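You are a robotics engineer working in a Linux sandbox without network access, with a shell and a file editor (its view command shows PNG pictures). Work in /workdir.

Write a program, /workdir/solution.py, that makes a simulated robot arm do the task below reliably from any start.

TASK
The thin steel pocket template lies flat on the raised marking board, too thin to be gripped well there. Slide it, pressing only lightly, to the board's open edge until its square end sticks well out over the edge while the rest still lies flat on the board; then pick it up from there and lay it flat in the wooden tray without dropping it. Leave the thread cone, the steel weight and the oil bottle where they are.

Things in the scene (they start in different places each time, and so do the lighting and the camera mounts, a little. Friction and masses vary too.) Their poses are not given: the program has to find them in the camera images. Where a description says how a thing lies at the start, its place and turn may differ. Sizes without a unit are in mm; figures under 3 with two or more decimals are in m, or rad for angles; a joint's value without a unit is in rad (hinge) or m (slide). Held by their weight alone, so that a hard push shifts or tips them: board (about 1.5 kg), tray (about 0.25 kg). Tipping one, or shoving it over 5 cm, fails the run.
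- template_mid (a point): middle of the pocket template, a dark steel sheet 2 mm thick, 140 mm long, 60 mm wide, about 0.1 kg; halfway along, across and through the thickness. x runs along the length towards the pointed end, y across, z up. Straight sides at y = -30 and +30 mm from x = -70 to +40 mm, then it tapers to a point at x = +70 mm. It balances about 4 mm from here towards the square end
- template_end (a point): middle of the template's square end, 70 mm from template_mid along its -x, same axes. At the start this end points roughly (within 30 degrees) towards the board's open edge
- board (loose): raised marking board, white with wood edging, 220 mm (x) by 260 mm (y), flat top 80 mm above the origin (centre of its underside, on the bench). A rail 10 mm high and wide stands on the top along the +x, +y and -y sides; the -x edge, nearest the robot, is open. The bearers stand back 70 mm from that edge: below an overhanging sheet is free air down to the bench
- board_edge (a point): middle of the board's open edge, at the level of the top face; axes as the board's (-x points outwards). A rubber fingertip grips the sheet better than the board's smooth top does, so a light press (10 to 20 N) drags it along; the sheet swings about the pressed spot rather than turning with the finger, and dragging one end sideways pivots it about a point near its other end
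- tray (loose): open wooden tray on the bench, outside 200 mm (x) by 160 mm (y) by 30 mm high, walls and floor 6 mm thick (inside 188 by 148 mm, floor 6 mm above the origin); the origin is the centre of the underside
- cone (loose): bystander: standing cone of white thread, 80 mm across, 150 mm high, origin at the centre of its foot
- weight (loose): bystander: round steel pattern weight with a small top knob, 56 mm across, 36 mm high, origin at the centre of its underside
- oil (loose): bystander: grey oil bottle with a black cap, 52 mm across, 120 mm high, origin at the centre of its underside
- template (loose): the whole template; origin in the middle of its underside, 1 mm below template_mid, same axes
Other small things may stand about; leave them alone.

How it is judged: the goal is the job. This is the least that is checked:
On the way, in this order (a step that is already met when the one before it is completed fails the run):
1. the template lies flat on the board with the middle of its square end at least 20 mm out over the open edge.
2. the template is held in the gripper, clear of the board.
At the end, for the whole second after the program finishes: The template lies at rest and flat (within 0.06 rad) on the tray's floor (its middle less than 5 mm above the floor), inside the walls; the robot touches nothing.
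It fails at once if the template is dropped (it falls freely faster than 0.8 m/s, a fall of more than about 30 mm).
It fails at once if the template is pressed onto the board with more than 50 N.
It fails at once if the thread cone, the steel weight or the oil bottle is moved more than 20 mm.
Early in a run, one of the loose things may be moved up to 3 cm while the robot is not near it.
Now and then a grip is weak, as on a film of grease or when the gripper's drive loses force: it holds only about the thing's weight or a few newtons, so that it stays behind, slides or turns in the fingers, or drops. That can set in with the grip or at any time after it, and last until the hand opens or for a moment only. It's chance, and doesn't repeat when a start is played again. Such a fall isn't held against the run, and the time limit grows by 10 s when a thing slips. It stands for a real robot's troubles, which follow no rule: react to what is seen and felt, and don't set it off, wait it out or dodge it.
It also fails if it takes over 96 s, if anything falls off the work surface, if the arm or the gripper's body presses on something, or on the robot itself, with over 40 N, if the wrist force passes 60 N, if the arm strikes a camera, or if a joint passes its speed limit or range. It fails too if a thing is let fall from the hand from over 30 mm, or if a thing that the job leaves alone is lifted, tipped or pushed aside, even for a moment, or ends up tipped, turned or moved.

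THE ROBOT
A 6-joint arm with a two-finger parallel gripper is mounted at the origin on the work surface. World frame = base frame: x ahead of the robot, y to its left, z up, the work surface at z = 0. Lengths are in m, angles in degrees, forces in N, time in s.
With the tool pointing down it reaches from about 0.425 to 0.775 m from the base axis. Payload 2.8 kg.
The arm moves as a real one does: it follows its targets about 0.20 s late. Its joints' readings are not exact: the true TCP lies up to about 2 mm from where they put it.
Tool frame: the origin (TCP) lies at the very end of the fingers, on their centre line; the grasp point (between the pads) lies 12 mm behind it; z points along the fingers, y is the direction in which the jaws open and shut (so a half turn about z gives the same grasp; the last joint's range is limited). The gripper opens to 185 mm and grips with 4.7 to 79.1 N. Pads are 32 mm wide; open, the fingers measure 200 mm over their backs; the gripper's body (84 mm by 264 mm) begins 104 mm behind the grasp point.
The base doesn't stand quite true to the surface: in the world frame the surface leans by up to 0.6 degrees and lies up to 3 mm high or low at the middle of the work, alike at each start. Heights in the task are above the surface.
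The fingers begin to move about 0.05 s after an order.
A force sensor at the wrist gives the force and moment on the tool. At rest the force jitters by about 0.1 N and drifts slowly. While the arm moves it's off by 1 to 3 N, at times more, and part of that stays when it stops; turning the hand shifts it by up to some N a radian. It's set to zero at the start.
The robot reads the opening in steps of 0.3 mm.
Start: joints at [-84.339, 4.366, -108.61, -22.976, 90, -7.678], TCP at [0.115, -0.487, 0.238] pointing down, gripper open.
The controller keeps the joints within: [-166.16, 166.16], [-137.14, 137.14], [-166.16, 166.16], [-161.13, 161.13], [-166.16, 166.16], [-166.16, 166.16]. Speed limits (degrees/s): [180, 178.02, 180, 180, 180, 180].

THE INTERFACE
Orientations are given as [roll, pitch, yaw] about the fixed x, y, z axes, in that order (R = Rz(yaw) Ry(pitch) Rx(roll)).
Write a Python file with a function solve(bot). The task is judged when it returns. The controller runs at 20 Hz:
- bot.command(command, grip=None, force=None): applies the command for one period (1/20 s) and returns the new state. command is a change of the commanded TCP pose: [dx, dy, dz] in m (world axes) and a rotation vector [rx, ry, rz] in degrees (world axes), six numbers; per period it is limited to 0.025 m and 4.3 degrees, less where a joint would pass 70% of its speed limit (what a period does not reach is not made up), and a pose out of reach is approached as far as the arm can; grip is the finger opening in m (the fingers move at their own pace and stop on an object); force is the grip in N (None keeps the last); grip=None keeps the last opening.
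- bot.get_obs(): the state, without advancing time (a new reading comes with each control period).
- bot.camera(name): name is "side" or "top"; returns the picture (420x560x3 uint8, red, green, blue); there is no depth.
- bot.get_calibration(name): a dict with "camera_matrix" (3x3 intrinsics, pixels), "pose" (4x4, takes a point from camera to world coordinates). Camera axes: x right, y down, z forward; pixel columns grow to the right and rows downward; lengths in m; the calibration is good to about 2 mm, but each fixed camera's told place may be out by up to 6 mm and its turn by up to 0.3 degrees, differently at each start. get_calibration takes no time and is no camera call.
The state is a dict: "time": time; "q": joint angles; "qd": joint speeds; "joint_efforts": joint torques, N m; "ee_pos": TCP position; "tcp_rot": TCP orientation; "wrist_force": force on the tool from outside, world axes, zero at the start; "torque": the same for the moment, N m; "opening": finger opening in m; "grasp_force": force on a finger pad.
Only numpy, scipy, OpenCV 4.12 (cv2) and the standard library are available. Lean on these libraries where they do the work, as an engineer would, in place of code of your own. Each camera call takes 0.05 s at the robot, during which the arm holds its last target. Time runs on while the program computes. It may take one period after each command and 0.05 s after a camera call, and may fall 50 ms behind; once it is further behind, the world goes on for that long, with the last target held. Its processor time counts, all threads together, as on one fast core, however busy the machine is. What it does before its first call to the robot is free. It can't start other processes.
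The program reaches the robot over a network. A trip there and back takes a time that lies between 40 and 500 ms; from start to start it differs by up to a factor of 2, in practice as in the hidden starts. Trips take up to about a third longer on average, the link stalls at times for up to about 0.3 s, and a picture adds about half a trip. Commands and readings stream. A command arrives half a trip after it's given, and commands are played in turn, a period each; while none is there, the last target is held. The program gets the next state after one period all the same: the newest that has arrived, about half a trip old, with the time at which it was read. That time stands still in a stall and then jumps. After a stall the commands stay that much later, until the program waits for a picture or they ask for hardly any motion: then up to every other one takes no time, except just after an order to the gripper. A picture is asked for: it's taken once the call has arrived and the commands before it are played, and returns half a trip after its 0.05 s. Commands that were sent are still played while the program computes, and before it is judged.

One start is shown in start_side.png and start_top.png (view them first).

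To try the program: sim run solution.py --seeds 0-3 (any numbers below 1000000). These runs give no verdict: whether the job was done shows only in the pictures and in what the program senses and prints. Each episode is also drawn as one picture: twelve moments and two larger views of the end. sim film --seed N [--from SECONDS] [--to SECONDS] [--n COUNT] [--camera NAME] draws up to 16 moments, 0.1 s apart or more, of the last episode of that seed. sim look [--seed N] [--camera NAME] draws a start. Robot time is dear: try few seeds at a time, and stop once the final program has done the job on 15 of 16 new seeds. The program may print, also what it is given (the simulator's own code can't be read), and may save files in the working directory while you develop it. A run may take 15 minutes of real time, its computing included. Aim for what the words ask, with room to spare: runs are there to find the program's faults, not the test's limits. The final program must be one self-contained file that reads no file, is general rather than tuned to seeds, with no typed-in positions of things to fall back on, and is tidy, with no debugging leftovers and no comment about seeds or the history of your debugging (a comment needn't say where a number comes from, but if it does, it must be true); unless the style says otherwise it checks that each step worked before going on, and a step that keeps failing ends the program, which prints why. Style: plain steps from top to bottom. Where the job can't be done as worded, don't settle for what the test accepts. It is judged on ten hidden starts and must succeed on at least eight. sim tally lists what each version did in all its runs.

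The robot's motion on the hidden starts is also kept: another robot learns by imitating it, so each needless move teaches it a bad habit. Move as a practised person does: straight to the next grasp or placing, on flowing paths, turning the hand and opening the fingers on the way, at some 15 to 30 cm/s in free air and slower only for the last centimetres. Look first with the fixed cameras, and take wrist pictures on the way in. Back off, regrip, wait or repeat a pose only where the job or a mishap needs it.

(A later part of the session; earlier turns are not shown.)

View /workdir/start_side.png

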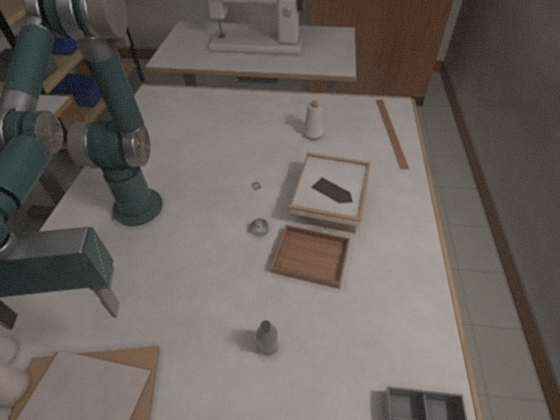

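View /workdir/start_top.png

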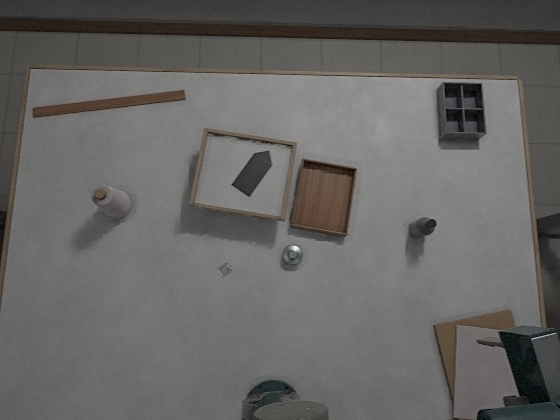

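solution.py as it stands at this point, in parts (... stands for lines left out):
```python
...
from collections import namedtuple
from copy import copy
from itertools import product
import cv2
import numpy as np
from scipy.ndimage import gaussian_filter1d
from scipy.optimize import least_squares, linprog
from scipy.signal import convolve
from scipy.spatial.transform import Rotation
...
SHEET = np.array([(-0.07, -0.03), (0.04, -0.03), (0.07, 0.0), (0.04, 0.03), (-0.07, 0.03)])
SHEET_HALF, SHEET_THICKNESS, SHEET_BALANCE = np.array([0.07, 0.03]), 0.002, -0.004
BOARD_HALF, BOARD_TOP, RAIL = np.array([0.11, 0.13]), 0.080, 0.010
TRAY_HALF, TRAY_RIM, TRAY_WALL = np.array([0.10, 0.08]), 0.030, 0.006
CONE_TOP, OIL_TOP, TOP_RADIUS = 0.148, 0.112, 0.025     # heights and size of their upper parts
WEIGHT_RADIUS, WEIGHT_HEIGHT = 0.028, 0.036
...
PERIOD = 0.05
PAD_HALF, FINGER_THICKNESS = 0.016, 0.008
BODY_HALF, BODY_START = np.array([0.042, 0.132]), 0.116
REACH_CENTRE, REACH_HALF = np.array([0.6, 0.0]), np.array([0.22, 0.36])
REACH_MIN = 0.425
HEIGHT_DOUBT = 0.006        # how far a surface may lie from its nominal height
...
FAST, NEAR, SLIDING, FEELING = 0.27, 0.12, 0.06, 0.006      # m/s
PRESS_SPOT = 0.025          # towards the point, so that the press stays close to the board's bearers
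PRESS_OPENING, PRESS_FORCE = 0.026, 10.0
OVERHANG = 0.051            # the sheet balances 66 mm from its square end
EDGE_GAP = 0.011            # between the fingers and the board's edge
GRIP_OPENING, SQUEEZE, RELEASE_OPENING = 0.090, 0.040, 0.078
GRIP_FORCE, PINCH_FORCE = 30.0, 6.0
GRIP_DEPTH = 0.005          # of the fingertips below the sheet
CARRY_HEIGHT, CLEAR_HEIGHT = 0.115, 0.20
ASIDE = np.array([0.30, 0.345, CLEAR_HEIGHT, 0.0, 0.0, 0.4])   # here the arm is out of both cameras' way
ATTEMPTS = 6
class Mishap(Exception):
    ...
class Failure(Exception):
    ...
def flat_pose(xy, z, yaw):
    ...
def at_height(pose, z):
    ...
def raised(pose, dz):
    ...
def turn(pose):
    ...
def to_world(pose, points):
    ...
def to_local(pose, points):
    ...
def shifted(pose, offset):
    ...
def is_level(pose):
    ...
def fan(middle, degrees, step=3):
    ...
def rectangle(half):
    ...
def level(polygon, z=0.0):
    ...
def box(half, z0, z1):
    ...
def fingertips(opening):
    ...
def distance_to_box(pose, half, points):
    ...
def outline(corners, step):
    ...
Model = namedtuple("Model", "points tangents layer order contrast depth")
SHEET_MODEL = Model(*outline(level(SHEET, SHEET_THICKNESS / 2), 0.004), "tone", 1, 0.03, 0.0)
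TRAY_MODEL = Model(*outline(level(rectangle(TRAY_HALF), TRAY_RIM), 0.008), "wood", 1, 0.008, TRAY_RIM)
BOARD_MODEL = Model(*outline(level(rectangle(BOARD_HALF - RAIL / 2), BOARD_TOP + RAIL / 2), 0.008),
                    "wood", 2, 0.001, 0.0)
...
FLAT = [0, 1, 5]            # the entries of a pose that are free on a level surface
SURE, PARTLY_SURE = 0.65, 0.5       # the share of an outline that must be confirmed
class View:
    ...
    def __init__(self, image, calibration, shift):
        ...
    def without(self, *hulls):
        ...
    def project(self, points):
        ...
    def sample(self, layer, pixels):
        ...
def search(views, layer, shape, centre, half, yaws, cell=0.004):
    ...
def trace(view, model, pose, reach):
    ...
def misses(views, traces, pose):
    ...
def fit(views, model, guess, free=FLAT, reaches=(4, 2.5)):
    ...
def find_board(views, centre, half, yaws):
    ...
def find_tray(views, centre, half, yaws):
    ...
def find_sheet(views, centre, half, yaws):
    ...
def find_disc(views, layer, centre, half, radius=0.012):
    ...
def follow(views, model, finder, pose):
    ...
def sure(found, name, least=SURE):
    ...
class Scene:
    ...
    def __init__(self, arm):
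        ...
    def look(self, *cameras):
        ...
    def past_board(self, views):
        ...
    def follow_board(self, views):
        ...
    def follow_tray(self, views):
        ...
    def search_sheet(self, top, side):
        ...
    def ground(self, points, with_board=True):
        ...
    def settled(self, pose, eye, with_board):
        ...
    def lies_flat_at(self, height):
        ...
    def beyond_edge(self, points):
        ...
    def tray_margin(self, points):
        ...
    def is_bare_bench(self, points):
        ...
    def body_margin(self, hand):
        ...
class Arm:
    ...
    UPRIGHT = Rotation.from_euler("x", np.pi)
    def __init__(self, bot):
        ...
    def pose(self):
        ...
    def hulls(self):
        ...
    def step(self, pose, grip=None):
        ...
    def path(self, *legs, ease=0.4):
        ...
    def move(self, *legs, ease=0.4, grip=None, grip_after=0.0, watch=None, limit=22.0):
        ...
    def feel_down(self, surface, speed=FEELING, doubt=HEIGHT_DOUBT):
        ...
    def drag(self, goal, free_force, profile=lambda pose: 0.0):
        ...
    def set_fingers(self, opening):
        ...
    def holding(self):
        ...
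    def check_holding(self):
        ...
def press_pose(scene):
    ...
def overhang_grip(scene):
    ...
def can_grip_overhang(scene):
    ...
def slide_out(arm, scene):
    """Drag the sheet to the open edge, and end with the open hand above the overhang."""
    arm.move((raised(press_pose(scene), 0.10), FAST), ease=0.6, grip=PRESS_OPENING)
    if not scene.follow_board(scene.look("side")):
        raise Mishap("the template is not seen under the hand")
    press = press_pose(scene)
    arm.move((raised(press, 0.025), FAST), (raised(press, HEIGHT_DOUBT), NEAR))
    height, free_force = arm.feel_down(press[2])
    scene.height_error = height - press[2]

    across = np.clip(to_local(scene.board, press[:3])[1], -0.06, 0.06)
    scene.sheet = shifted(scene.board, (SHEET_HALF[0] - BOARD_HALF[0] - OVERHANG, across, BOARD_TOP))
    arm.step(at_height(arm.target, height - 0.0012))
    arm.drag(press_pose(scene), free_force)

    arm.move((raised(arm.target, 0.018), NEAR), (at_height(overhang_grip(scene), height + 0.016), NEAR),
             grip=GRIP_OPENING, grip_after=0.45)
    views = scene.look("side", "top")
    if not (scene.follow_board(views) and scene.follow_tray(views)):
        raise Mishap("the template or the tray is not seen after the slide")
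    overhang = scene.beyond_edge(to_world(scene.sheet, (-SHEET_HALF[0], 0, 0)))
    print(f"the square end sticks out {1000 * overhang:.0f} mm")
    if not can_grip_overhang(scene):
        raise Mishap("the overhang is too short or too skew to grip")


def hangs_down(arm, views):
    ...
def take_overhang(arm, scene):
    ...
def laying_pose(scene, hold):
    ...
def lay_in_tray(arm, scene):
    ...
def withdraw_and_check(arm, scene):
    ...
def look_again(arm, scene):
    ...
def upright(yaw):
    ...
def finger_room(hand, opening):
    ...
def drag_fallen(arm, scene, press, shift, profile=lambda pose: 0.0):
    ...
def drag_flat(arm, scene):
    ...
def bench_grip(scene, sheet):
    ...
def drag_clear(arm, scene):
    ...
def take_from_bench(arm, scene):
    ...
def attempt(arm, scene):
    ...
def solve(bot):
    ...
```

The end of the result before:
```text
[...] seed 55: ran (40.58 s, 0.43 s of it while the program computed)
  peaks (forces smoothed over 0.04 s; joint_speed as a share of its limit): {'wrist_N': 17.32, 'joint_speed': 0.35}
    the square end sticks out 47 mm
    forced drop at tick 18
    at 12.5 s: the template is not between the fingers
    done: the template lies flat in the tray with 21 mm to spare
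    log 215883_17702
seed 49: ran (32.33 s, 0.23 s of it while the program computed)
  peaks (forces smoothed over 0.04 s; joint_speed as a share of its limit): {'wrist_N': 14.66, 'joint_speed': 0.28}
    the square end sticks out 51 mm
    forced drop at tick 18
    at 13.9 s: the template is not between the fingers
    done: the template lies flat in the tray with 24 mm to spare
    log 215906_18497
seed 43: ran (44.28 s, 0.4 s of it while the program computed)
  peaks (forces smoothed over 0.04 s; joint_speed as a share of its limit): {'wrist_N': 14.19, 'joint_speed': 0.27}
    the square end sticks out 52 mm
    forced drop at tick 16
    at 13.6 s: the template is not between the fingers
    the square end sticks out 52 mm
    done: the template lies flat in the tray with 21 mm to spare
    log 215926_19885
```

```bash
cd /workdir; cp $(ls -t pics/film_*_51.png | head -1) z.png; cat solution.py | sed -n '1,60p;/^def follow/,/^class Arm/p;/^def hangs_down/,$p'; awk 'length>120' solution.py; python3 -m pyflakes solution.py 2>/dev/null; wc -l solution.py; for n in $(grep -oE '\b[A-Z][A-Z_]{2,}\b' solution.py | sort -u); do [ $(grep -cw $n solution.py) -lt 2 ] && echo unused $n; done; grep -n print solution.py
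```

View /workdir/z.png

```text
"""Slide the pocket template over the board's open edge, pick it up there and lay it in the tray.

Two spread fingertips drag the sheet out and square it to the edge. The hand, pointing down, then
takes the overhang by its two long edges, so the sheet stays level all the way to the tray's floor.

Lengths are in m and angles in rad. A pose is [x, y, z, roll, pitch, yaw]. The hand's pose is that
of an upright frame at the TCP: z runs up the fingers and the jaws move along y.
"""
from collections import namedtuple
from copy import copy
from itertools import product

import cv2
import numpy as np
from scipy.ndimage import gaussian_filter1d
from scipy.optimize import least_squares, linprog
from scipy.signal import convolve
from scipy.spatial.transform import Rotation

cv2.setNumThreads(1)

# The things
SHEET = np.array([(-0.07, -0.03), (0.04, -0.03), (0.07, 0.0), (0.04, 0.03), (-0.07, 0.03)])
SHEET_HALF, SHEET_THICKNESS, SHEET_BALANCE = np.array([0.07, 0.03]), 0.002, -0.004
BOARD_HALF, BOARD_TOP, RAIL = np.array([0.11, 0.13]), 0.080, 0.010
TRAY_HALF, TRAY_RIM, TRAY_WALL = np.array([0.10, 0.08]), 0.030, 0.006
CONE_TOP, OIL_TOP, TOP_RADIUS = 0.148, 0.112, 0.025     # heights and size of their upper parts
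WEIGHT_RADIUS, WEIGHT_HEIGHT = 0.028, 0.036

# The robot
PERIOD = 0.05
PAD_HALF, FINGER_THICKNESS = 0.016, 0.008
BODY_HALF, BODY_START = np.array([0.042, 0.132]), 0.116
REACH_CENTRE, REACH_HALF = np.array([0.6, 0.0]), np.array([0.22, 0.36])
REACH_MIN = 0.425
HEIGHT_DOUBT = 0.006        # how far a surface may lie from its nominal height

# The job
FAST, NEAR, SLIDING, FEELING = 0.27, 0.12, 0.06, 0.006      # m/s
PRESS_SPOT = 0.025          # towards the point, so that the press stays close to the board's bearers
PRESS_OPENING, PRESS_FORCE = 0.026, 10.0
OVERHANG = 0.051            # the sheet balances 66 mm from its square end
EDGE_GAP = 0.011            # between the fingers and the board's edge
GRIP_OPENING, SQUEEZE, RELEASE_OPENING = 0.090, 0.040, 0.078
GRIP_FORCE, PINCH_FORCE = 30.0, 6.0
GRIP_DEPTH = 0.005          # of the fingertips below the sheet
CARRY_HEIGHT, CLEAR_HEIGHT = 0.115, 0.20
ASIDE = np.array([0.30, 0.345, CLEAR_HEIGHT, 0.0, 0.0, 0.4])   # here the arm is out of both cameras' way
ATTEMPTS = 6


class Mishap(Exception):
    """A step did not work; the job goes on from wherever the sheet is now."""


class Failure(Exception):
    """The job cannot go on."""


# ---------------------------------------------------------------- geometry
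def follow(views, model, finder, pose):
    """A thing's pose in new views: where it was, or else close by. None if it is not seen."""
    found, share = fit(views, model, pose, reaches=(2.5,))
    if share < 0.85:
        found, share = max((found, share), finder(views, pose, (0.045, 0.045), fan(pose[5], 16, 4)),
                           key=lambda candidate: candidate[1])
    return found if share >= SURE else None


def sure(found, name, least=SURE):
    pose, share = found
    if share < least:
        raise Failure(f"cannot make out the {name}")
    return pose


class Scene:
    """Where the things are, as last seen. It starts with a look while the arm is out of the way."""

    def __init__(self, arm):
        self.arm = arm
        self.shift = {"top": np.zeros(3), "side": np.zeros(3)}
        views = top, side = self.look("top", "side")
        board = sure(find_board([top], REACH_CENTRE, REACH_HALF, fan(0, 33)), "board")
        # Each camera's told place is a little off: move both until they agree on the board.
        from_side, share = find_board([side], board, (0.03, 0.03), fan(board[5], 6))
        gap = (from_side - board)[:3] if share >= SURE else np.zeros(3)
        self.shift = {"top": gap * (0.5, 0.4, 0), "side": -gap * (0.5, 0.6, 0)}
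        top.eye += self.shift["top"]
        side.eye += self.shift["side"]
        self.board = board + np.r_[self.shift["top"], 0, 0, 0]
        self.sheet = sure(find_sheet([top], raised(self.board, BOARD_TOP), BOARD_HALF - 0.03,
                                     fan(board[5], 48, 4)), "template")
        views = self.past_board(views)
        self.tray = sure(find_tray(views[:1], REACH_CENTRE, REACH_HALF, fan(0, 33)), "tray")
        self.cone = find_disc(views, "wood", np.r_[REACH_CENTRE, CONE_TOP], (0.22, 0.55))
        self.oil = find_disc(views, "steel", np.r_[REACH_CENTRE, OIL_TOP], (0.22, 0.55))
        self.weight = None          # looked for only when the sheet has fallen
        self.height_error = 0.0     # of the surfaces, as felt by the fingertips

    def look(self, *cameras):
        bot = self.arm.bot
        return [View(bot.camera(name), bot.get_calibration(name), self.shift[name]).without(*self.arm.hulls())
                for name in cameras]

    def past_board(self, views):
        """The views without what the board hides."""
        slab = to_world(self.board, box(BOARD_HALF + 0.003, BOARD_TOP - 0.015, BOARD_TOP + RAIL))
        return [view.without(slab) for view in views]

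    def follow_board(self, views):
        """Follow the board and the sheet that lies on it. Returns whether both were seen."""
        board = follow(views, BOARD_MODEL, find_board, self.board)
        sheet = follow(views, SHEET_MODEL, find_sheet, self.sheet)
        if board is None or sheet is None:
            return False
        self.board, self.sheet = board, sheet
        return True

    def follow_tray(self, views):
        """Follow the tray and the tall things that may stand beside it. Returns whether it was seen."""
        views = self.past_board(views)
        tray = follow(views, TRAY_MODEL, find_tray, self.tray)
        if tray is None:
            return False
        self.tray = tray
        self.cone = find_disc(views, "wood", self.cone, (0.04, 0.04))
        self.oil = find_disc(views, "steel", self.oil, (0.04, 0.04))
        return True

    def search_sheet(self, top, side):
        """Find the sheet wherever it has come to rest, on the board or below it, and the weight if it is near."""
        top = top.without(to_world(flat_pose(self.oil, 0.0, 0.0), box((0.03, 0.03), 0.0, OIL_TOP)))
        below = self.past_board([top, side])
        fits = []
        for height, views in ((BOARD_TOP, [top, side]), (TRAY_WALL, below)):
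            pose, _ = find_sheet(views[:1], np.r_[REACH_CENTRE - (0.05, 0), height], REACH_HALF, fan(0, 180, 5))
            for _ in range(4):
                pose, _ = fit(views[:1], SHEET_MODEL, self.settled(pose, top.eye, height == BOARD_TOP))
            fits.append(fit(views, SHEET_MODEL, pose, reaches=(2.5,)))
        self.sheet = pose = sure(max(fits, key=lambda found: found[1]), "template", PARTLY_SURE)
        bench = below[0].without(to_world(pose, level(rectangle(SHEET_HALF + 0.004))))
        self.weight = find_disc([bench], "steel", np.r_[pose[:2], WEIGHT_HEIGHT / 2], (0.2, 0.2), WEIGHT_RADIUS)

    def ground(self, points, with_board=True):
        """Height of the bench, the tray or the board under each point."""
        inset = np.min(TRAY_HALF - np.abs(to_local(self.tray, points)[:, :2]), axis=1)
        height = np.select([inset > TRAY_WALL, inset > 0], [TRAY_WALL, TRAY_RIM])
        if with_board:
            x, y, _ = to_local(self.board, points).T
            inset = np.minimum(BOARD_HALF[0] - x, BOARD_HALF[1] - np.abs(y))
            inset[x < -BOARD_HALF[0]] = -1
            height = np.select([inset > RAIL, inset > 0], [BOARD_TOP, BOARD_TOP + RAIL], height)
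        return height

    def settled(self, pose, eye, with_board):
        """The pose, on the same line of sight, in which the sheet's balance point lies lowest."""
        grid = np.mgrid[-0.066:0.067:0.003, -0.027:0.028:0.003].reshape(2, -1).T
        grid = grid[grid[:, 0] + np.abs(grid[:, 1]) < 0.067]
        plane = np.c_[np.ones(len(grid)), grid]
        ground = self.ground(to_world(pose, level(grid)), with_board)
        z, along, across = linprog((1, SHEET_BALANCE, 0), -plane, -ground,
                                   bounds=[(0, None), (-0.85, 0.85), (-0.85, 0.85)]).x
        middle = eye + (pose[:3] - eye) * (z - eye[2]) / (pose[2] - eye[2])
        return np.r_[middle, np.arcsin(across), -np.arcsin(along), pose[5]]

    def lies_flat_at(self, height):
        return abs(self.sheet[2] - height) < 0.003 and is_level(self.sheet)

    def beyond_edge(self, points):
        """How far points stick out past the board's open edge."""
        return -BOARD_HALF[0] - to_local(self.board, points)[..., 0]

    def tray_margin(self, points):
        """The least room between points and the tray's walls, or the board where it overhangs them."""
        walls = np.min(TRAY_HALF - TRAY_WALL - np.abs(to_local(self.tray, points)[:, :2]))
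        return min(walls, distance_to_box(self.board, BOARD_HALF, points).min())

    def is_bare_bench(self, points):
        off_weight = np.linalg.norm(points[:, :2] - self.weight[:2], axis=1).min() > WEIGHT_RADIUS + 0.004
        return off_weight and not self.ground(points).any()

    def body_margin(self, hand):
        """The least room between the gripper's body and the tall things."""
        return distance_to_box(hand, BODY_HALF, [self.cone, self.oil]).min() - TOP_RADIUS


# ---------------------------------------------------------------- moving

class Arm:
def hangs_down(arm, views):
    """Whether the held sheet is seen to have turned down in the fingers."""
    hand = arm.pose()
    fits = [fit(views, SHEET_MODEL, shifted(hand + (0, 0, 0, 0, pitch, 0), arm.hold), free=[0, 1, 4])
            for pitch in np.radians([0, 12, 24])]
    pose, share = max(fits, key=lambda found: found[1])
    return share >= SURE and pose[4] - hand[4] > np.radians(12)


def take_overhang(arm, scene):
    """Grip the overhang, lift the sheet off the board and see that it has come along level."""
    grip = overhang_grip(scene)
    arm.hold, arm.force = to_local(grip, scene.sheet[:3]), GRIP_FORCE
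    grip = raised(grip, scene.height_error - 0.001)
    arm.move((raised(grip, 0.018), FAST), (grip, NEAR / 2), grip=GRIP_OPENING)
    arm.set_fingers(SQUEEZE)
    arm.check_holding()
    arm.move((at_height(grip, CARRY_HEIGHT), NEAR), watch=arm.check_holding)
    views = scene.look("side")
    arm.check_holding()
    if hangs_down(arm, views):
        arm.move((grip, NEAR / 2))
        arm.set_fingers(GRIP_OPENING)
        raise Mishap("the template turned in the fingers and was put back")
    tray, share = find_tray(scene.past_board(views), scene.tray, (0.04, 0.04), fan(scene.tray[5], 8, 4))
    if share > 0.85 and np.linalg.norm(tray[:2] - scene.tray[:2]) > 0.012:      # it was moved since the slide
        scene.tray = tray


def laying_pose(scene, hold):
    """Hand pose on the tray's floor with the most room for the sheet, the fingers and the gripper's body."""
    best_room, best = -np.inf, None
    for across, yaw in product(np.linspace(-0.024, 0.024, 5), fan(0, 20, 10)):
        sheet = shifted(scene.tray, (0, across, TRAY_WALL)) + (0, 0, 0, 0, 0, yaw)
        hand = shifted(sheet, (-hold[0], 0, 0))
        inside = np.vstack([to_world(sheet, level(rectangle(SHEET_HALF))),
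                            to_world(hand, fingertips(RELEASE_OPENING))])
        room = min(scene.tray_margin(inside), scene.body_margin(hand)) - 0.1 * abs(across)
        if room > best_room:
            best_room, best = room, hand
    if best_room < 0:
        raise Failure("no room for the hand at the tray")
    return raised(best, scene.height_error)


def lay_in_tray(arm, scene):
    """Carry the sheet to the tray, lower it to the floor and let go."""
    hold = arm.hold
    hand = laying_pose(scene, hold)
    hand[4] = 0.7 * hold[2] / (hold[0] + SHEET_HALF[0])     # the point comes down with the fingertips
    way = np.linspace(arm.target, at_height(hand, arm.target[2]), 20)
    near_board = distance_to_box(scene.board, BOARD_HALF, way[:, :3] + (hold[0], 0, 0)) < 0.075
    past_board = way[np.flatnonzero(near_board).max(initial=0)]
    arm.move((past_board, FAST), (raised(hand, 0.055), FAST), (raised(hand, 0.02), NEAR),
             (raised(hand, 0.003), NEAR / 2), watch=arm.check_holding)
    height, _ = arm.feel_down(hand[2])
    arm.step(at_height(arm.target, height + 0.0003))
    arm.set_fingers(RELEASE_OPENING)
    scene.sheet = shifted(flat_pose(hand, TRAY_WALL, hand[5]), (hold[0], 0, 0))


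def withdraw_and_check(arm, scene):
    """Take the hand up and back out of the cameras' way, and see that the sheet lies in the tray."""
    up = flat_pose(arm.target, 0.06, arm.target[5])
    radius = np.hypot(*up[:2])
    back = flat_pose(up[:2] * max(radius - 0.12, REACH_MIN) / radius, 0.14, up[5])
    arm.move((up, 0.2), (back, FAST))
    views = scene.past_board(scene.look("side", "top"))
    sheet = follow(views, SHEET_MODEL, find_sheet, scene.sheet)
    if sheet is None or scene.tray_margin(to_world(sheet, level(SHEET))) < 0.005:
        raise Mishap("the template is not seen well inside the tray")
    scene.sheet = sheet


# ---------------------------------------------------------------- after a mishap

def look_again(arm, scene):
    """Lift the hand and find things anew: from where it is if the sheet stayed behind, or else from aside."""
    here = arm.pose()
    arm.move((flat_pose(here, max(here[2], CARRY_HEIGHT), here[5]), NEAR), limit=np.inf)
    if not arm.holding() and scene.lies_flat_at(BOARD_TOP) and np.linalg.norm(here[:2] - scene.sheet[:2]) < 0.08:
        views = scene.look("side", "top")
        if scene.follow_board(views) and scene.follow_tray(views):
            return
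    arm.move((at_height(arm.target, CLEAR_HEIGHT), FAST), (ASIDE, FAST))
    views = scene.look("top", "side")
    scene.board = sure(find_board(views, scene.board, (0.05, 0.05), fan(scene.board[5], 15)), "board", PARTLY_SURE)
    if not scene.follow_tray(views):
        raise Failure("cannot make out the tray")
    if not arm.holding():
        scene.search_sheet(*views)


def upright(yaw):
    """The yaw, or its opposite, whichever keeps the hand facing forward."""
    return (yaw + np.pi / 2) % np.pi - np.pi / 2


def finger_room(hand, opening):
    """Points around the fingertips, with a little room to spare."""
    return to_world(hand, outline(level(rectangle(fingertips(opening)[2, :2] + 0.004)), 0.004)[0])


def drag_fallen(arm, scene, press, shift, profile=lambda pose: 0.0):
    """Press on the fallen sheet with the closed fingers and drag it by a level shift."""
    goal = press + shift
    around = np.vstack([finger_room(press, 0.0), finger_room(goal, 0.0)])
    if scene.ground(around).max() > press[2] + TRAY_RIM / 2 or scene.body_margin(goal) < 0:
        raise Failure("the template lies where the fingers cannot get at it")
    doubt = HEIGHT_DOUBT if is_level(scene.sheet) else 2 * HEIGHT_DOUBT
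    arm.move((at_height(press, CLEAR_HEIGHT), FAST), (raised(press, 0.05), FAST),
             (raised(press, 0.7 * doubt), NEAR / 2), grip=0.0)
    height, free_force = arm.feel_down(press[2], FEELING / 2, doubt)
    arm.step(at_height(arm.target, height - 0.001))
    arm.drag(goal, free_force, profile)


def drag_flat(arm, scene):
    """Drag a sheet that rests on a rail or a wall downhill, until it comes off and lies flat."""
    sheet, on_board = scene.sheet, scene.sheet[2] > BOARD_TOP / 2
    if is_level(sheet):
        downhill = (scene.board if on_board else scene.tray)[:2] - sheet[:2]
    else:
        downhill = to_world(sheet, (0, 0, 1))[:2] - sheet[:2]
    downhill = flat_pose(downhill / np.linalg.norm(downhill), 0.0, 0.0)
    spot = to_local(sheet, sheet[:3] + downhill[:3]) * (0.035, 0.014, 0) + (0.015, 0, SHEET_THICKNESS)
    distances, heights = [], []
    for distance in np.arange(0, 0.12, 0.004):
        moved = sheet + distance * downhill
        moved = scene.settled(moved, raised(moved, 1.0)[:3], on_board)
        if distances and is_level(moved) and moved[2] < sheet[2] - 0.002:
            break
        distances.append(distance)
        heights.append(to_world(moved, fingertips(0.0) + spot)[:, 2].max())
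    else:
        raise Failure("the template rests where it cannot be dragged flat")
    rise = np.minimum.accumulate(heights) - heights[0]
    press = flat_pose(to_world(sheet, spot), heights[0] + scene.height_error, upright(sheet[5]))
    drag_fallen(arm, scene, press, (distance + 0.01) * downhill,
                lambda pose: np.interp((pose - press) @ downhill, distances, rise))


def bench_grip(scene, sheet):
    """Hand pose across a sheet on the bench, near its balance point. None if the fingers have no room."""
    for along in (SHEET_BALANCE, -0.018, 0.01):
        grip = flat_pose(to_world(sheet, (along, 0, 0)), scene.height_error, upright(sheet[5]))
        if scene.is_bare_bench(finger_room(grip, RELEASE_OPENING)) and scene.body_margin(grip) > 0:
            return grip
    return None


def drag_clear(arm, scene):
    """Drag a sheet on the bench away from what keeps the fingers from its edges."""
    sheet = scene.sheet
    for distance, heading in product((0.02, 0.035, 0.05, 0.08, 0.12), fan(sheet[5], 180, 20)):
        shift = flat_pose(distance * np.array([np.cos(heading), np.sin(heading)]), 0.0, 0.0)
        ends = [sheet + share * shift for share in (0.7, 1.2)]      # the sheet may fall short or go too far
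        if all(bench_grip(scene, end) is not None and scene.is_bare_bench(to_world(end, SHEET_MODEL.points))
               for end in ends):
            press = flat_pose(sheet, SHEET_THICKNESS + scene.height_error, upright(sheet[5]))
            drag_fallen(arm, scene, press, shift)
            return
    raise Failure("the template lies where the fingers cannot get at it")


def take_from_bench(arm, scene):
    """Pinch the fallen sheet by its long edges with the fingertips on the bench, and lift it."""
    grip = bench_grip(scene, scene.sheet)
    arm.hold, arm.force = to_local(grip, scene.sheet[:3]) * (1, 0, 0), GRIP_FORCE
    arm.move((at_height(grip, CLEAR_HEIGHT), FAST), (raised(grip, 0.05), FAST), (raised(grip, 0.0025), NEAR / 2),
             grip=RELEASE_OPENING)
    height, _ = arm.feel_down(grip[2], FEELING / 3)     # the bench is much harder than the board
    for opening in np.linspace(RELEASE_OPENING, 2 * SHEET_HALF[1] + 0.001, 15):
        arm.step(at_height(arm.target, height - 0.0006), opening)
    arm.force = PINCH_FORCE                             # a hard or quick pinch rides up over the sheet
    for opening in np.linspace(2 * SHEET_HALF[1], SQUEEZE, 12):
        arm.step(arm.target, opening)
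    away = grip[:2] - scene.board[:2]                   # it may lie partly under the board's top
    under = distance_to_box(scene.board, BOARD_HALF, to_world(scene.sheet, SHEET_MODEL.points)).min() < 0.01
    lift = grip + flat_pose(0.03 * under * away / np.linalg.norm(away), 0.0, 0.0)
    arm.move((raised(grip, 0.005), 0.02), (raised(lift, 0.04), NEAR / 2), (at_height(lift, CARRY_HEIGHT), NEAR),
             watch=arm.check_holding)


# ---------------------------------------------------------------- the job

def attempt(arm, scene):
    """Do what is left of the job from where the sheet is now."""
    if not arm.holding():
        if scene.lies_flat_at(BOARD_TOP):
            if not can_grip_overhang(scene):
                slide_out(arm, scene)
            take_overhang(arm, scene)
        elif scene.lies_flat_at(0.0) and bench_grip(scene, scene.sheet) is not None:
            take_from_bench(arm, scene)
        else:
            if scene.lies_flat_at(0.0):
                drag_clear(arm, scene)
            else:
                drag_flat(arm, scene)
            look_again(arm, scene)
            return
    lay_in_tray(arm, scene)
    withdraw_and_check(arm, scene)


def solve(bot):
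    arm = Arm(bot)
    try:
        scene = Scene(arm)
        for _ in range(ATTEMPTS):
            try:
                attempt(arm, scene)
            except Mishap as mishap:
                print(f"at {arm.state['time']:.1f} s: {mishap}")
                look_again(arm, scene)
            if scene.lies_flat_at(TRAY_WALL) and not arm.holding():
                margin = scene.tray_margin(to_world(scene.sheet, level(SHEET)))
                print(f"done: the template lies flat in the tray with {1000 * margin:.0f} mm to spare")
                return
        raise Failure(f"the template is not in the tray after {ATTEMPTS} attempts")
    except (Failure, Mishap) as failure:
        print(f"stopped: {failure}")
777 solution.py
unused INTER_LINEAR
unused TCP
unused TM_CCORR
550:    print(f"the square end sticks out {1000 * overhang:.0f} mm")
769:                print(f"at {arm.state['time']:.1f} s: {mishap}")
773:                print(f"done: the template lies flat in the tray with {1000 * margin:.0f} mm to spare")
777:        print(f"stopped: {failure}")
```

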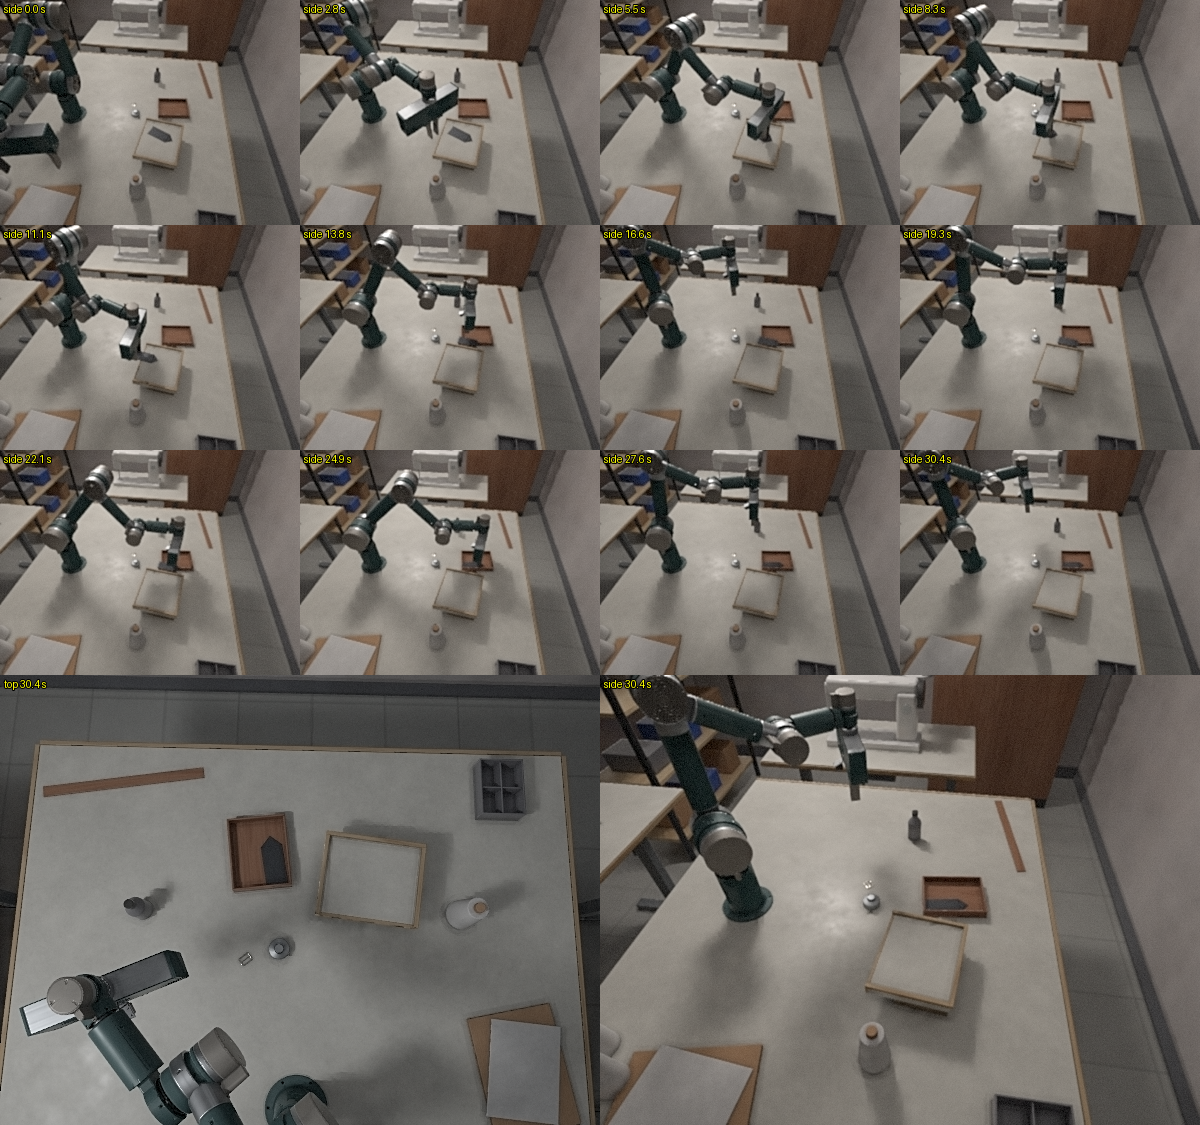

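```bash
cd /workdir; python3 - <<'E'
s=open('solution.py').read()
def rep(a,b):
    global s
    assert s.count(a)==1,(s.count(a),a)
    s=s.replace(a,b)
rep('''        elif scene.lies_flat_at(0.0) and bench_grip(scene, scene.sheet) is not None:
            take_from_bench(arm, scene)
        else:
            if scene.lies_flat_at(0.0):
                drag_clear(arm, scene)
            else:
                drag_flat(arm, scene)
            look_again(arm, scene)
            return
''','''        elif not scene.lies_flat_at(0.0):
            drag_flat(arm, scene)
            return
        elif bench_grip(scene, scene.sheet) is None:
            drag_clear(arm, scene)
            return
        else:
            take_from_bench(arm, scene)
''')
rep("    arm.drag(goal, free_force, profile)\n","    arm.drag(goal, free_force, profile)\n    look_again(arm, scene)\n")
rep("with the closed fingers and drag it by a level shift.","with the closed fingers, drag it by a level shift and find it again.")
rep("the point comes down with the fingertips","brings the point nearly as low as the fingertips")
rep("        self.height_error = 0.0     # of","        self.seen_from_aside = False\n        self.height_error = 0.0     # of")
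rep("        bench = below[0]","        self.seen_from_aside = True\n        bench = below[0]")
rep('''    if not scene.follow_board(scene.look("side")):
''','''    # Things may have been moved since the first look. Glare can hide the sheet from this camera,
    # so a later look from aside, with both cameras, counts for more.
    if not scene.follow_board(scene.look("side")) and not scene.seen_from_aside:
''')
open('solution.py','w').write(s)
E
sim run solution.py --seeds 1000-1015 | grep -v -e printed; sim tally | tail -2
```

```text
seed 1000: ran (18.82 s, 0.1 s of it while the program computed)
  peaks (forces smoothed over 0.04 s; joint_speed as a share of its limit): {'wrist_N': 14.37, 'joint_speed': 0.25}
    the square end sticks out 50 mm
    done: the template lies flat in the tray with 22 mm to spare
seed 1001: ran (19.02 s, 0.09 s of it while the program computed)
  peaks (forces smoothed over 0.04 s; joint_speed as a share of its limit): {'wrist_N': 15.15, 'joint_speed': 0.25}
    the square end sticks out 54 mm
    done: the template lies flat in the tray with 19 mm to spare
seed 1002: ran (18.72 s, 0.09 s of it while the program computed)
  peaks (forces smoothed over 0.04 s; joint_speed as a share of its limit): {'wrist_N': 14.32, 'joint_speed': 0.26}
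    the square end sticks out 50 mm
    done: the template lies flat in the tray with 22 mm to spare
seed 1003: ran (19.27 s, 0.1 s of it while the program computed)
  peaks (forces smoothed over 0.04 s; joint_speed as a share of its limit): {'wrist_N': 14.24, 'joint_speed': 0.26}
    the square end sticks out 49 mm
    done: the template lies flat in the tray with 23 mm to spare
seed 1004: ran (19.18 s, 0.09 s of it while the program computed)
  peaks (forces smoothed over 0.04 s; joint_speed as a share of its limit): {'wrist_N': 15.22, 'joint_speed': 0.26}
    the square end sticks out 53 mm
    done: the template lies flat in the tray with 22 mm to spare
seed 1005: ran (19.75 s, 0.09 s of it while the program computed)
  peaks (forces smoothed over 0.04 s; joint_speed as a share of its limit): {'wrist_N': 13.96, 'joint_speed': 0.27}
    the square end sticks out 49 mm
    done: the template lies flat in the tray with 23 mm to spare
seed 1006: ran (18.45 s, 0.1 s of it while the program computed)
  peaks (forces smoothed over 0.04 s; joint_speed as a share of its limit): {'wrist_N': 14.51, 'joint_speed': 0.25}
    the square end sticks out 51 mm
    done: the template lies flat in the tray with 23 mm to spare
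seed 1007: ran (18.4 s, 0.09 s of it while the program computed)
  peaks (forces smoothed over 0.04 s; joint_speed as a share of its limit): {'wrist_N': 14.26, 'joint_speed': 0.27}
    the square end sticks out 50 mm
    done: the template lies flat in the tray with 21 mm to spare
seed 1008: ran (19.0 s, 0.08 s of it while the program computed)
  peaks (forces smoothed over 0.04 s; joint_speed as a share of its limit): {'wrist_N': 14.42, 'joint_speed': 0.27}
    the square end sticks out 50 mm
    done: the template lies flat in the tray with 21 mm to spare
seed 1009: ran (19.04 s, 0.09 s of it while the program computed)
  peaks (forces smoothed over 0.04 s; joint_speed as a share of its limit): {'wrist_N': 14.29, 'joint_speed': 0.29}
    the square end sticks out 53 mm
    done: the template lies flat in the tray with 22 mm to spare
seed 1010: ran (24.02 s, 0.09 s of it while the program computed)
  peaks (forces smoothed over 0.04 s; joint_speed as a share of its limit): {'wrist_N': 15.4, 'joint_speed': 0.27}
    the square end sticks out 48 mm
    at 11.1 s: the template is not between the fingers
    at 13.9 s: the template is not between the fingers
    done: the template lies flat in the tray with 23 mm to spare
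seed 1011: ran (19.08 s, 0.09 s of it while the program computed)
  peaks (forces smoothed over 0.04 s; joint_speed as a share of its limit): {'wrist_N': 14.1, 'joint_speed': 0.28}
    the square end sticks out 52 mm
    done: the template lies flat in the tray with 19 mm to spare
seed 1012: ran (19.13 s, 0.09 s of it while the program computed)
  peaks (forces smoothed over 0.04 s; joint_speed as a share of its limit): {'wrist_N': 15.33, 'joint_speed': 0.27}
    the square end sticks out 54 mm
    done: the template lies flat in the tray with 18 mm to spare
seed 1013: ran (19.4 s, 0.08 s of it while the program computed)
  peaks (forces smoothed over 0.04 s; joint_speed as a share of its limit): {'wrist_N': 14.7, 'joint_speed': 0.26}
    the square end sticks out 52 mm
    done: the template lies flat in the tray with 20 mm to spare
seed 1014: ran (18.63 s, 0.1 s of it while the program computed)
  peaks (forces smoothed over 0.04 s; joint_speed as a share of its limit): {'wrist_N': 15.11, 'joint_speed': 0.27}
    the square end sticks out 48 mm
    done: the template lies flat in the tray with 22 mm to spare
seed 1015: ran (19.32 s, 0.09 s of it while the program computed)
  peaks (forces smoothed over 0.04 s; joint_speed as a share of its limit): {'wrist_N': 14.41, 'joint_speed': 0.24}
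    the square end sticks out 56 mm
    done: the template lies flat in the tray with 18 mm to spare
seed 1000 drawn, picture: /workdir/pics/film_104_1000.png
seed 1001 drawn, picture: /workdir/pics/film_104_1001.png
seed 1002 drawn, picture: /workdir/pics/film_104_1002.png
seed 1003 drawn, picture: /workdir/pics/film_104_1003.png
seed 1004 drawn, picture: /workdir/pics/film_104_1004.png
seed 1005 drawn, picture: /workdir/pics/film_104_1005.png
seed 1006 drawn, picture: /workdir/pics/film_104_1006.png
seed 1007 drawn, picture: /workdir/pics/film_104_1007.png
seed 1008 drawn, picture: /workdir/pics/film_104_1008.png
seed 1009 drawn, picture: /workdir/pics/film_104_1009.png
seed 1010 drawn, picture: /workdir/pics/film_104_1010.png
seed 1011 drawn, picture: /workdir/pics/film_104_1011.png
seed 1012 drawn, picture: /workdir/pics/film_104_1012.png
seed 1013 drawn, picture: /workdir/pics/film_104_1013.png
seed 1014 drawn, picture: /workdir/pics/film_104_1014.png
seed 1015 drawn, picture: /workdir/pics/film_104_1015.png
16 run
version 24, dev.py: 1 runs, on seeds 43; peak wrist force 14 N, highest fall 15 mm, largest shift of a thing to be left alone 0 mm
version 25, solution.py as it stands: 16 runs, on seeds 1000-1015; peak wrist force 15 N, highest fall 1 mm, largest shift of a thing to be left alone 0 mm
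```

```bash
cd /workdir; python3 - <<'E'
import cv2,numpy as np
ims=[]
for s in range(1000,1016):
    im=cv2.imread('pics/film_104_%d.png'%s); a=im[675+90:675+290,150:450]; b=np.rot90(im[675+110:675+380,600+250:600+450])
    x=cv2.convertScaleAbs(np.hstack([a,b]),alpha=1.3); cv2.putText(x,str(s),(3,14),0,.5,(0,0,255)); ims.append(x)
ims+= [ims[0]*0]*2
cv2.imwrite('z.png',cv2.resize(np.vstack([np.hstack(ims[i:i+3]) for i in range(0,18,3)]),None,fx=1.2,fy=1.2))
E
sim film --seed 1010 --from 10 --to 17.5 --n 16
```

View /workdir/z.png

```text
picture: /workdir/pics/part_1_1010.png
```

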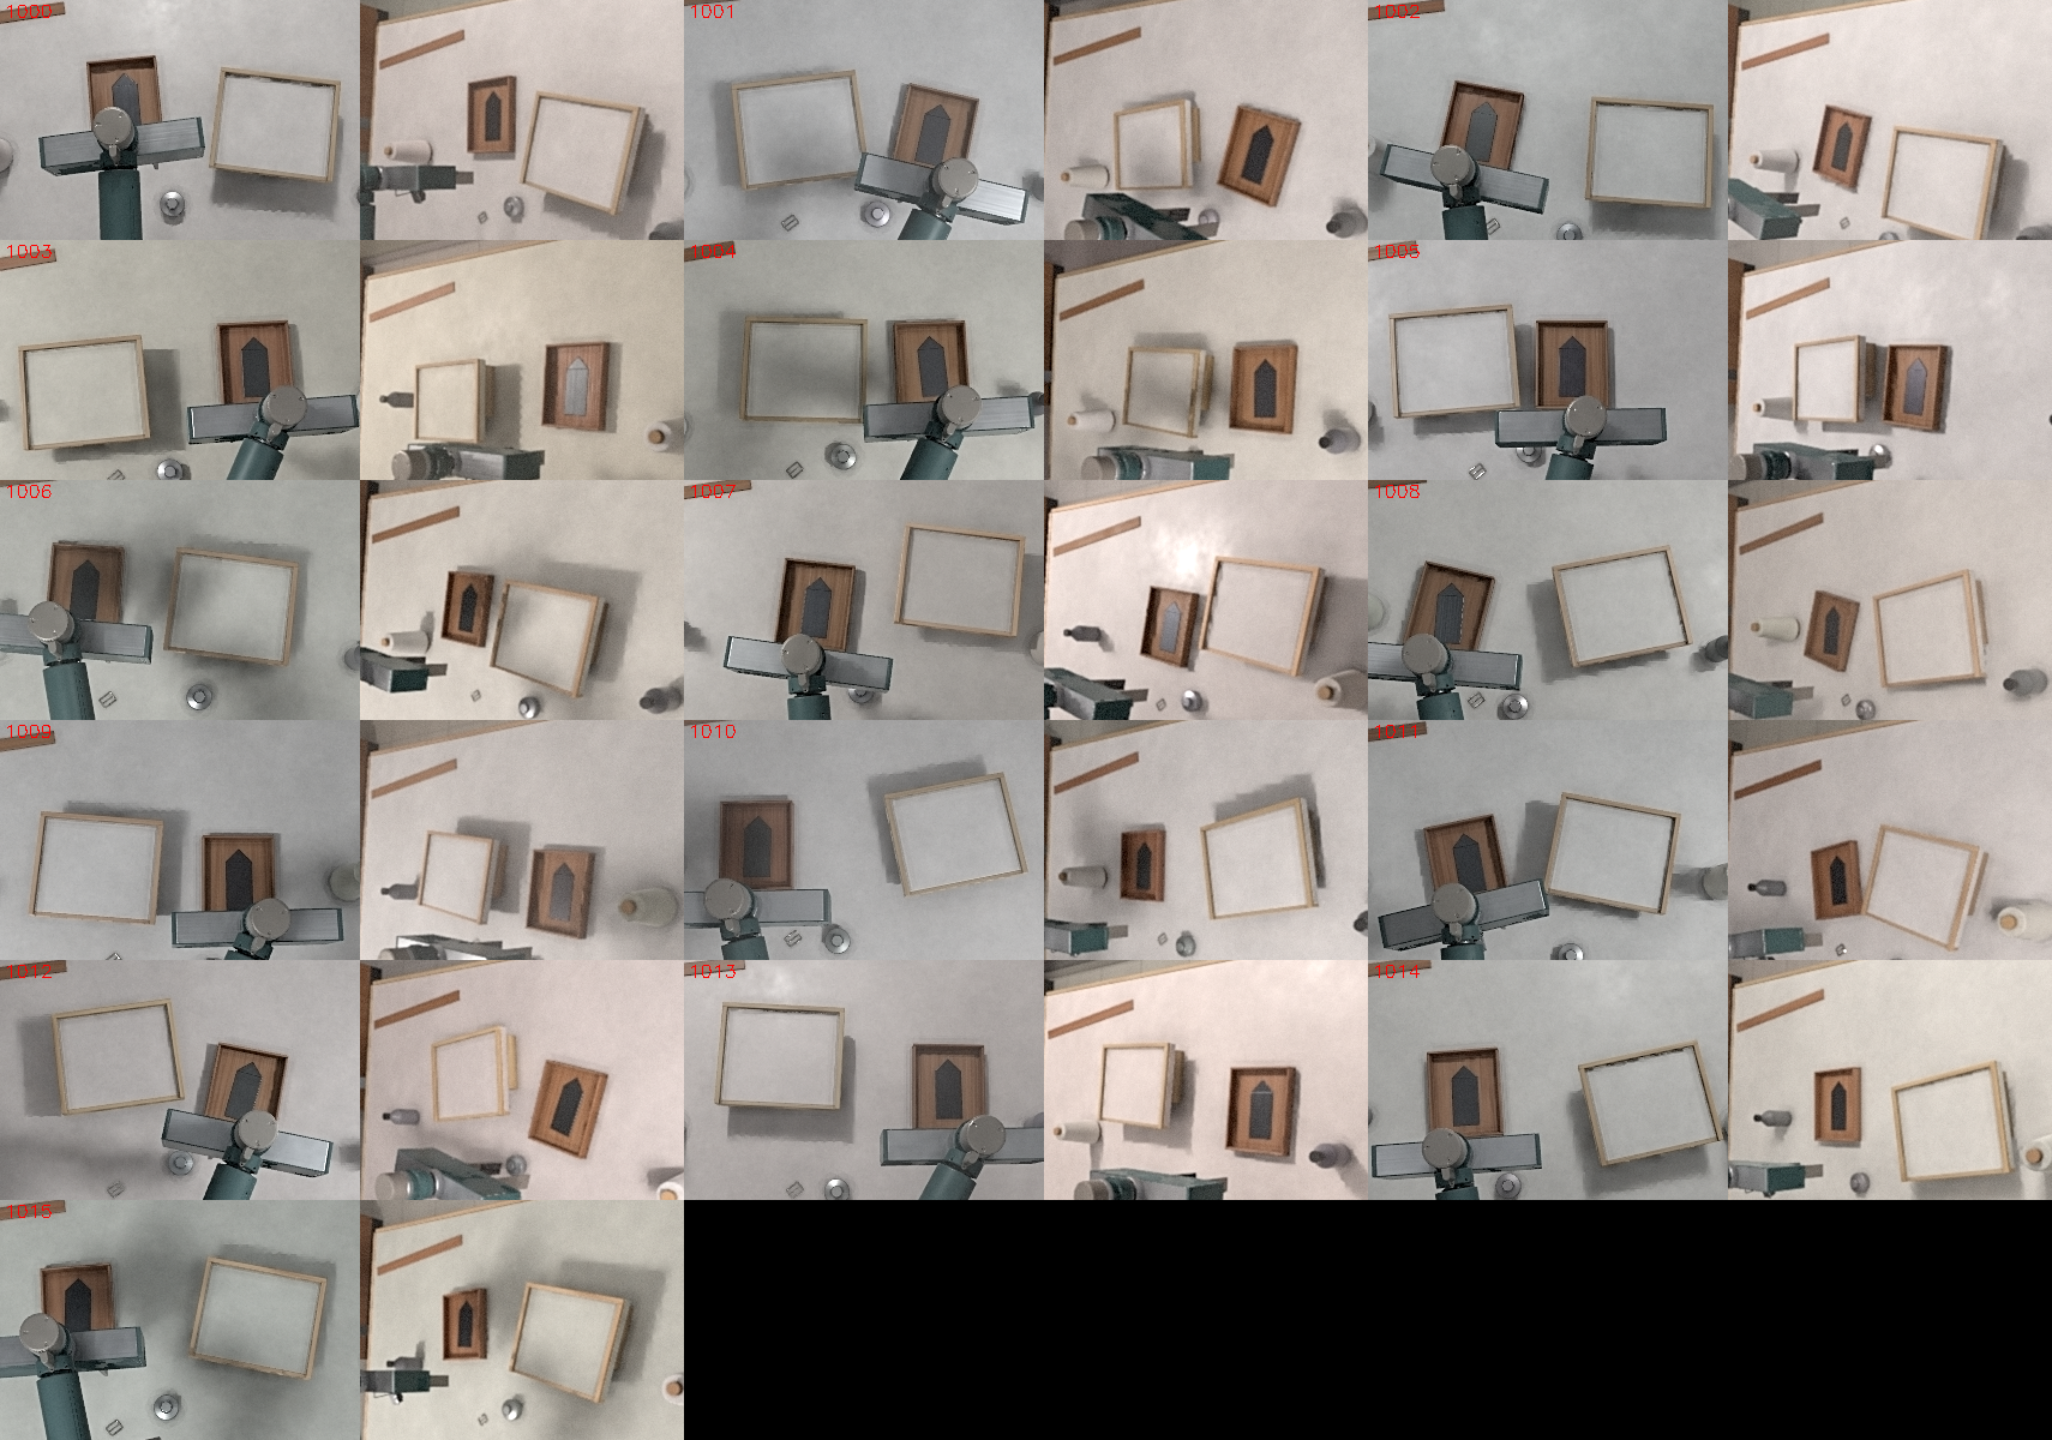

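View /workdir/pics/part_1_1010.png

```bash
cd /workdir; mkdir -p dev; mv data logs e1.* d[123].py dev*.py drop.py grab.py mkdev.py mont.py m_*.png p1.py p[lpq].py part_*.py scan.py t?.py vis.py z.p* dev/ 2>/dev/null; rm -rf __pycache__; ls; sim tally | tail -1
```

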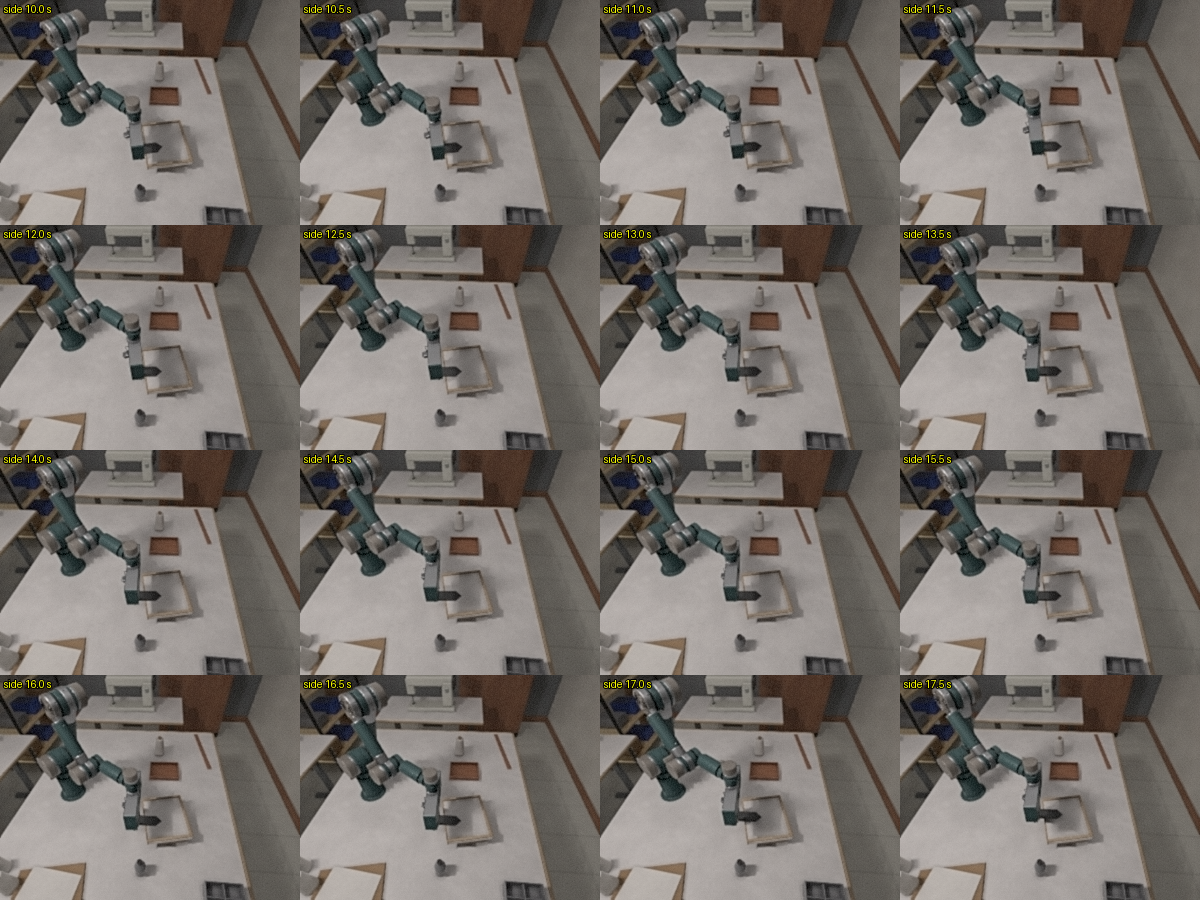

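```text
dev
pics
solution.py
start_side.png
start_top.png
version 25, solution.py as it stands: 16 runs, on seeds 1000-1015; peak wrist force 15 N, highest fall 1 mm, largest shift of a thing to be left alone 0 mm
```

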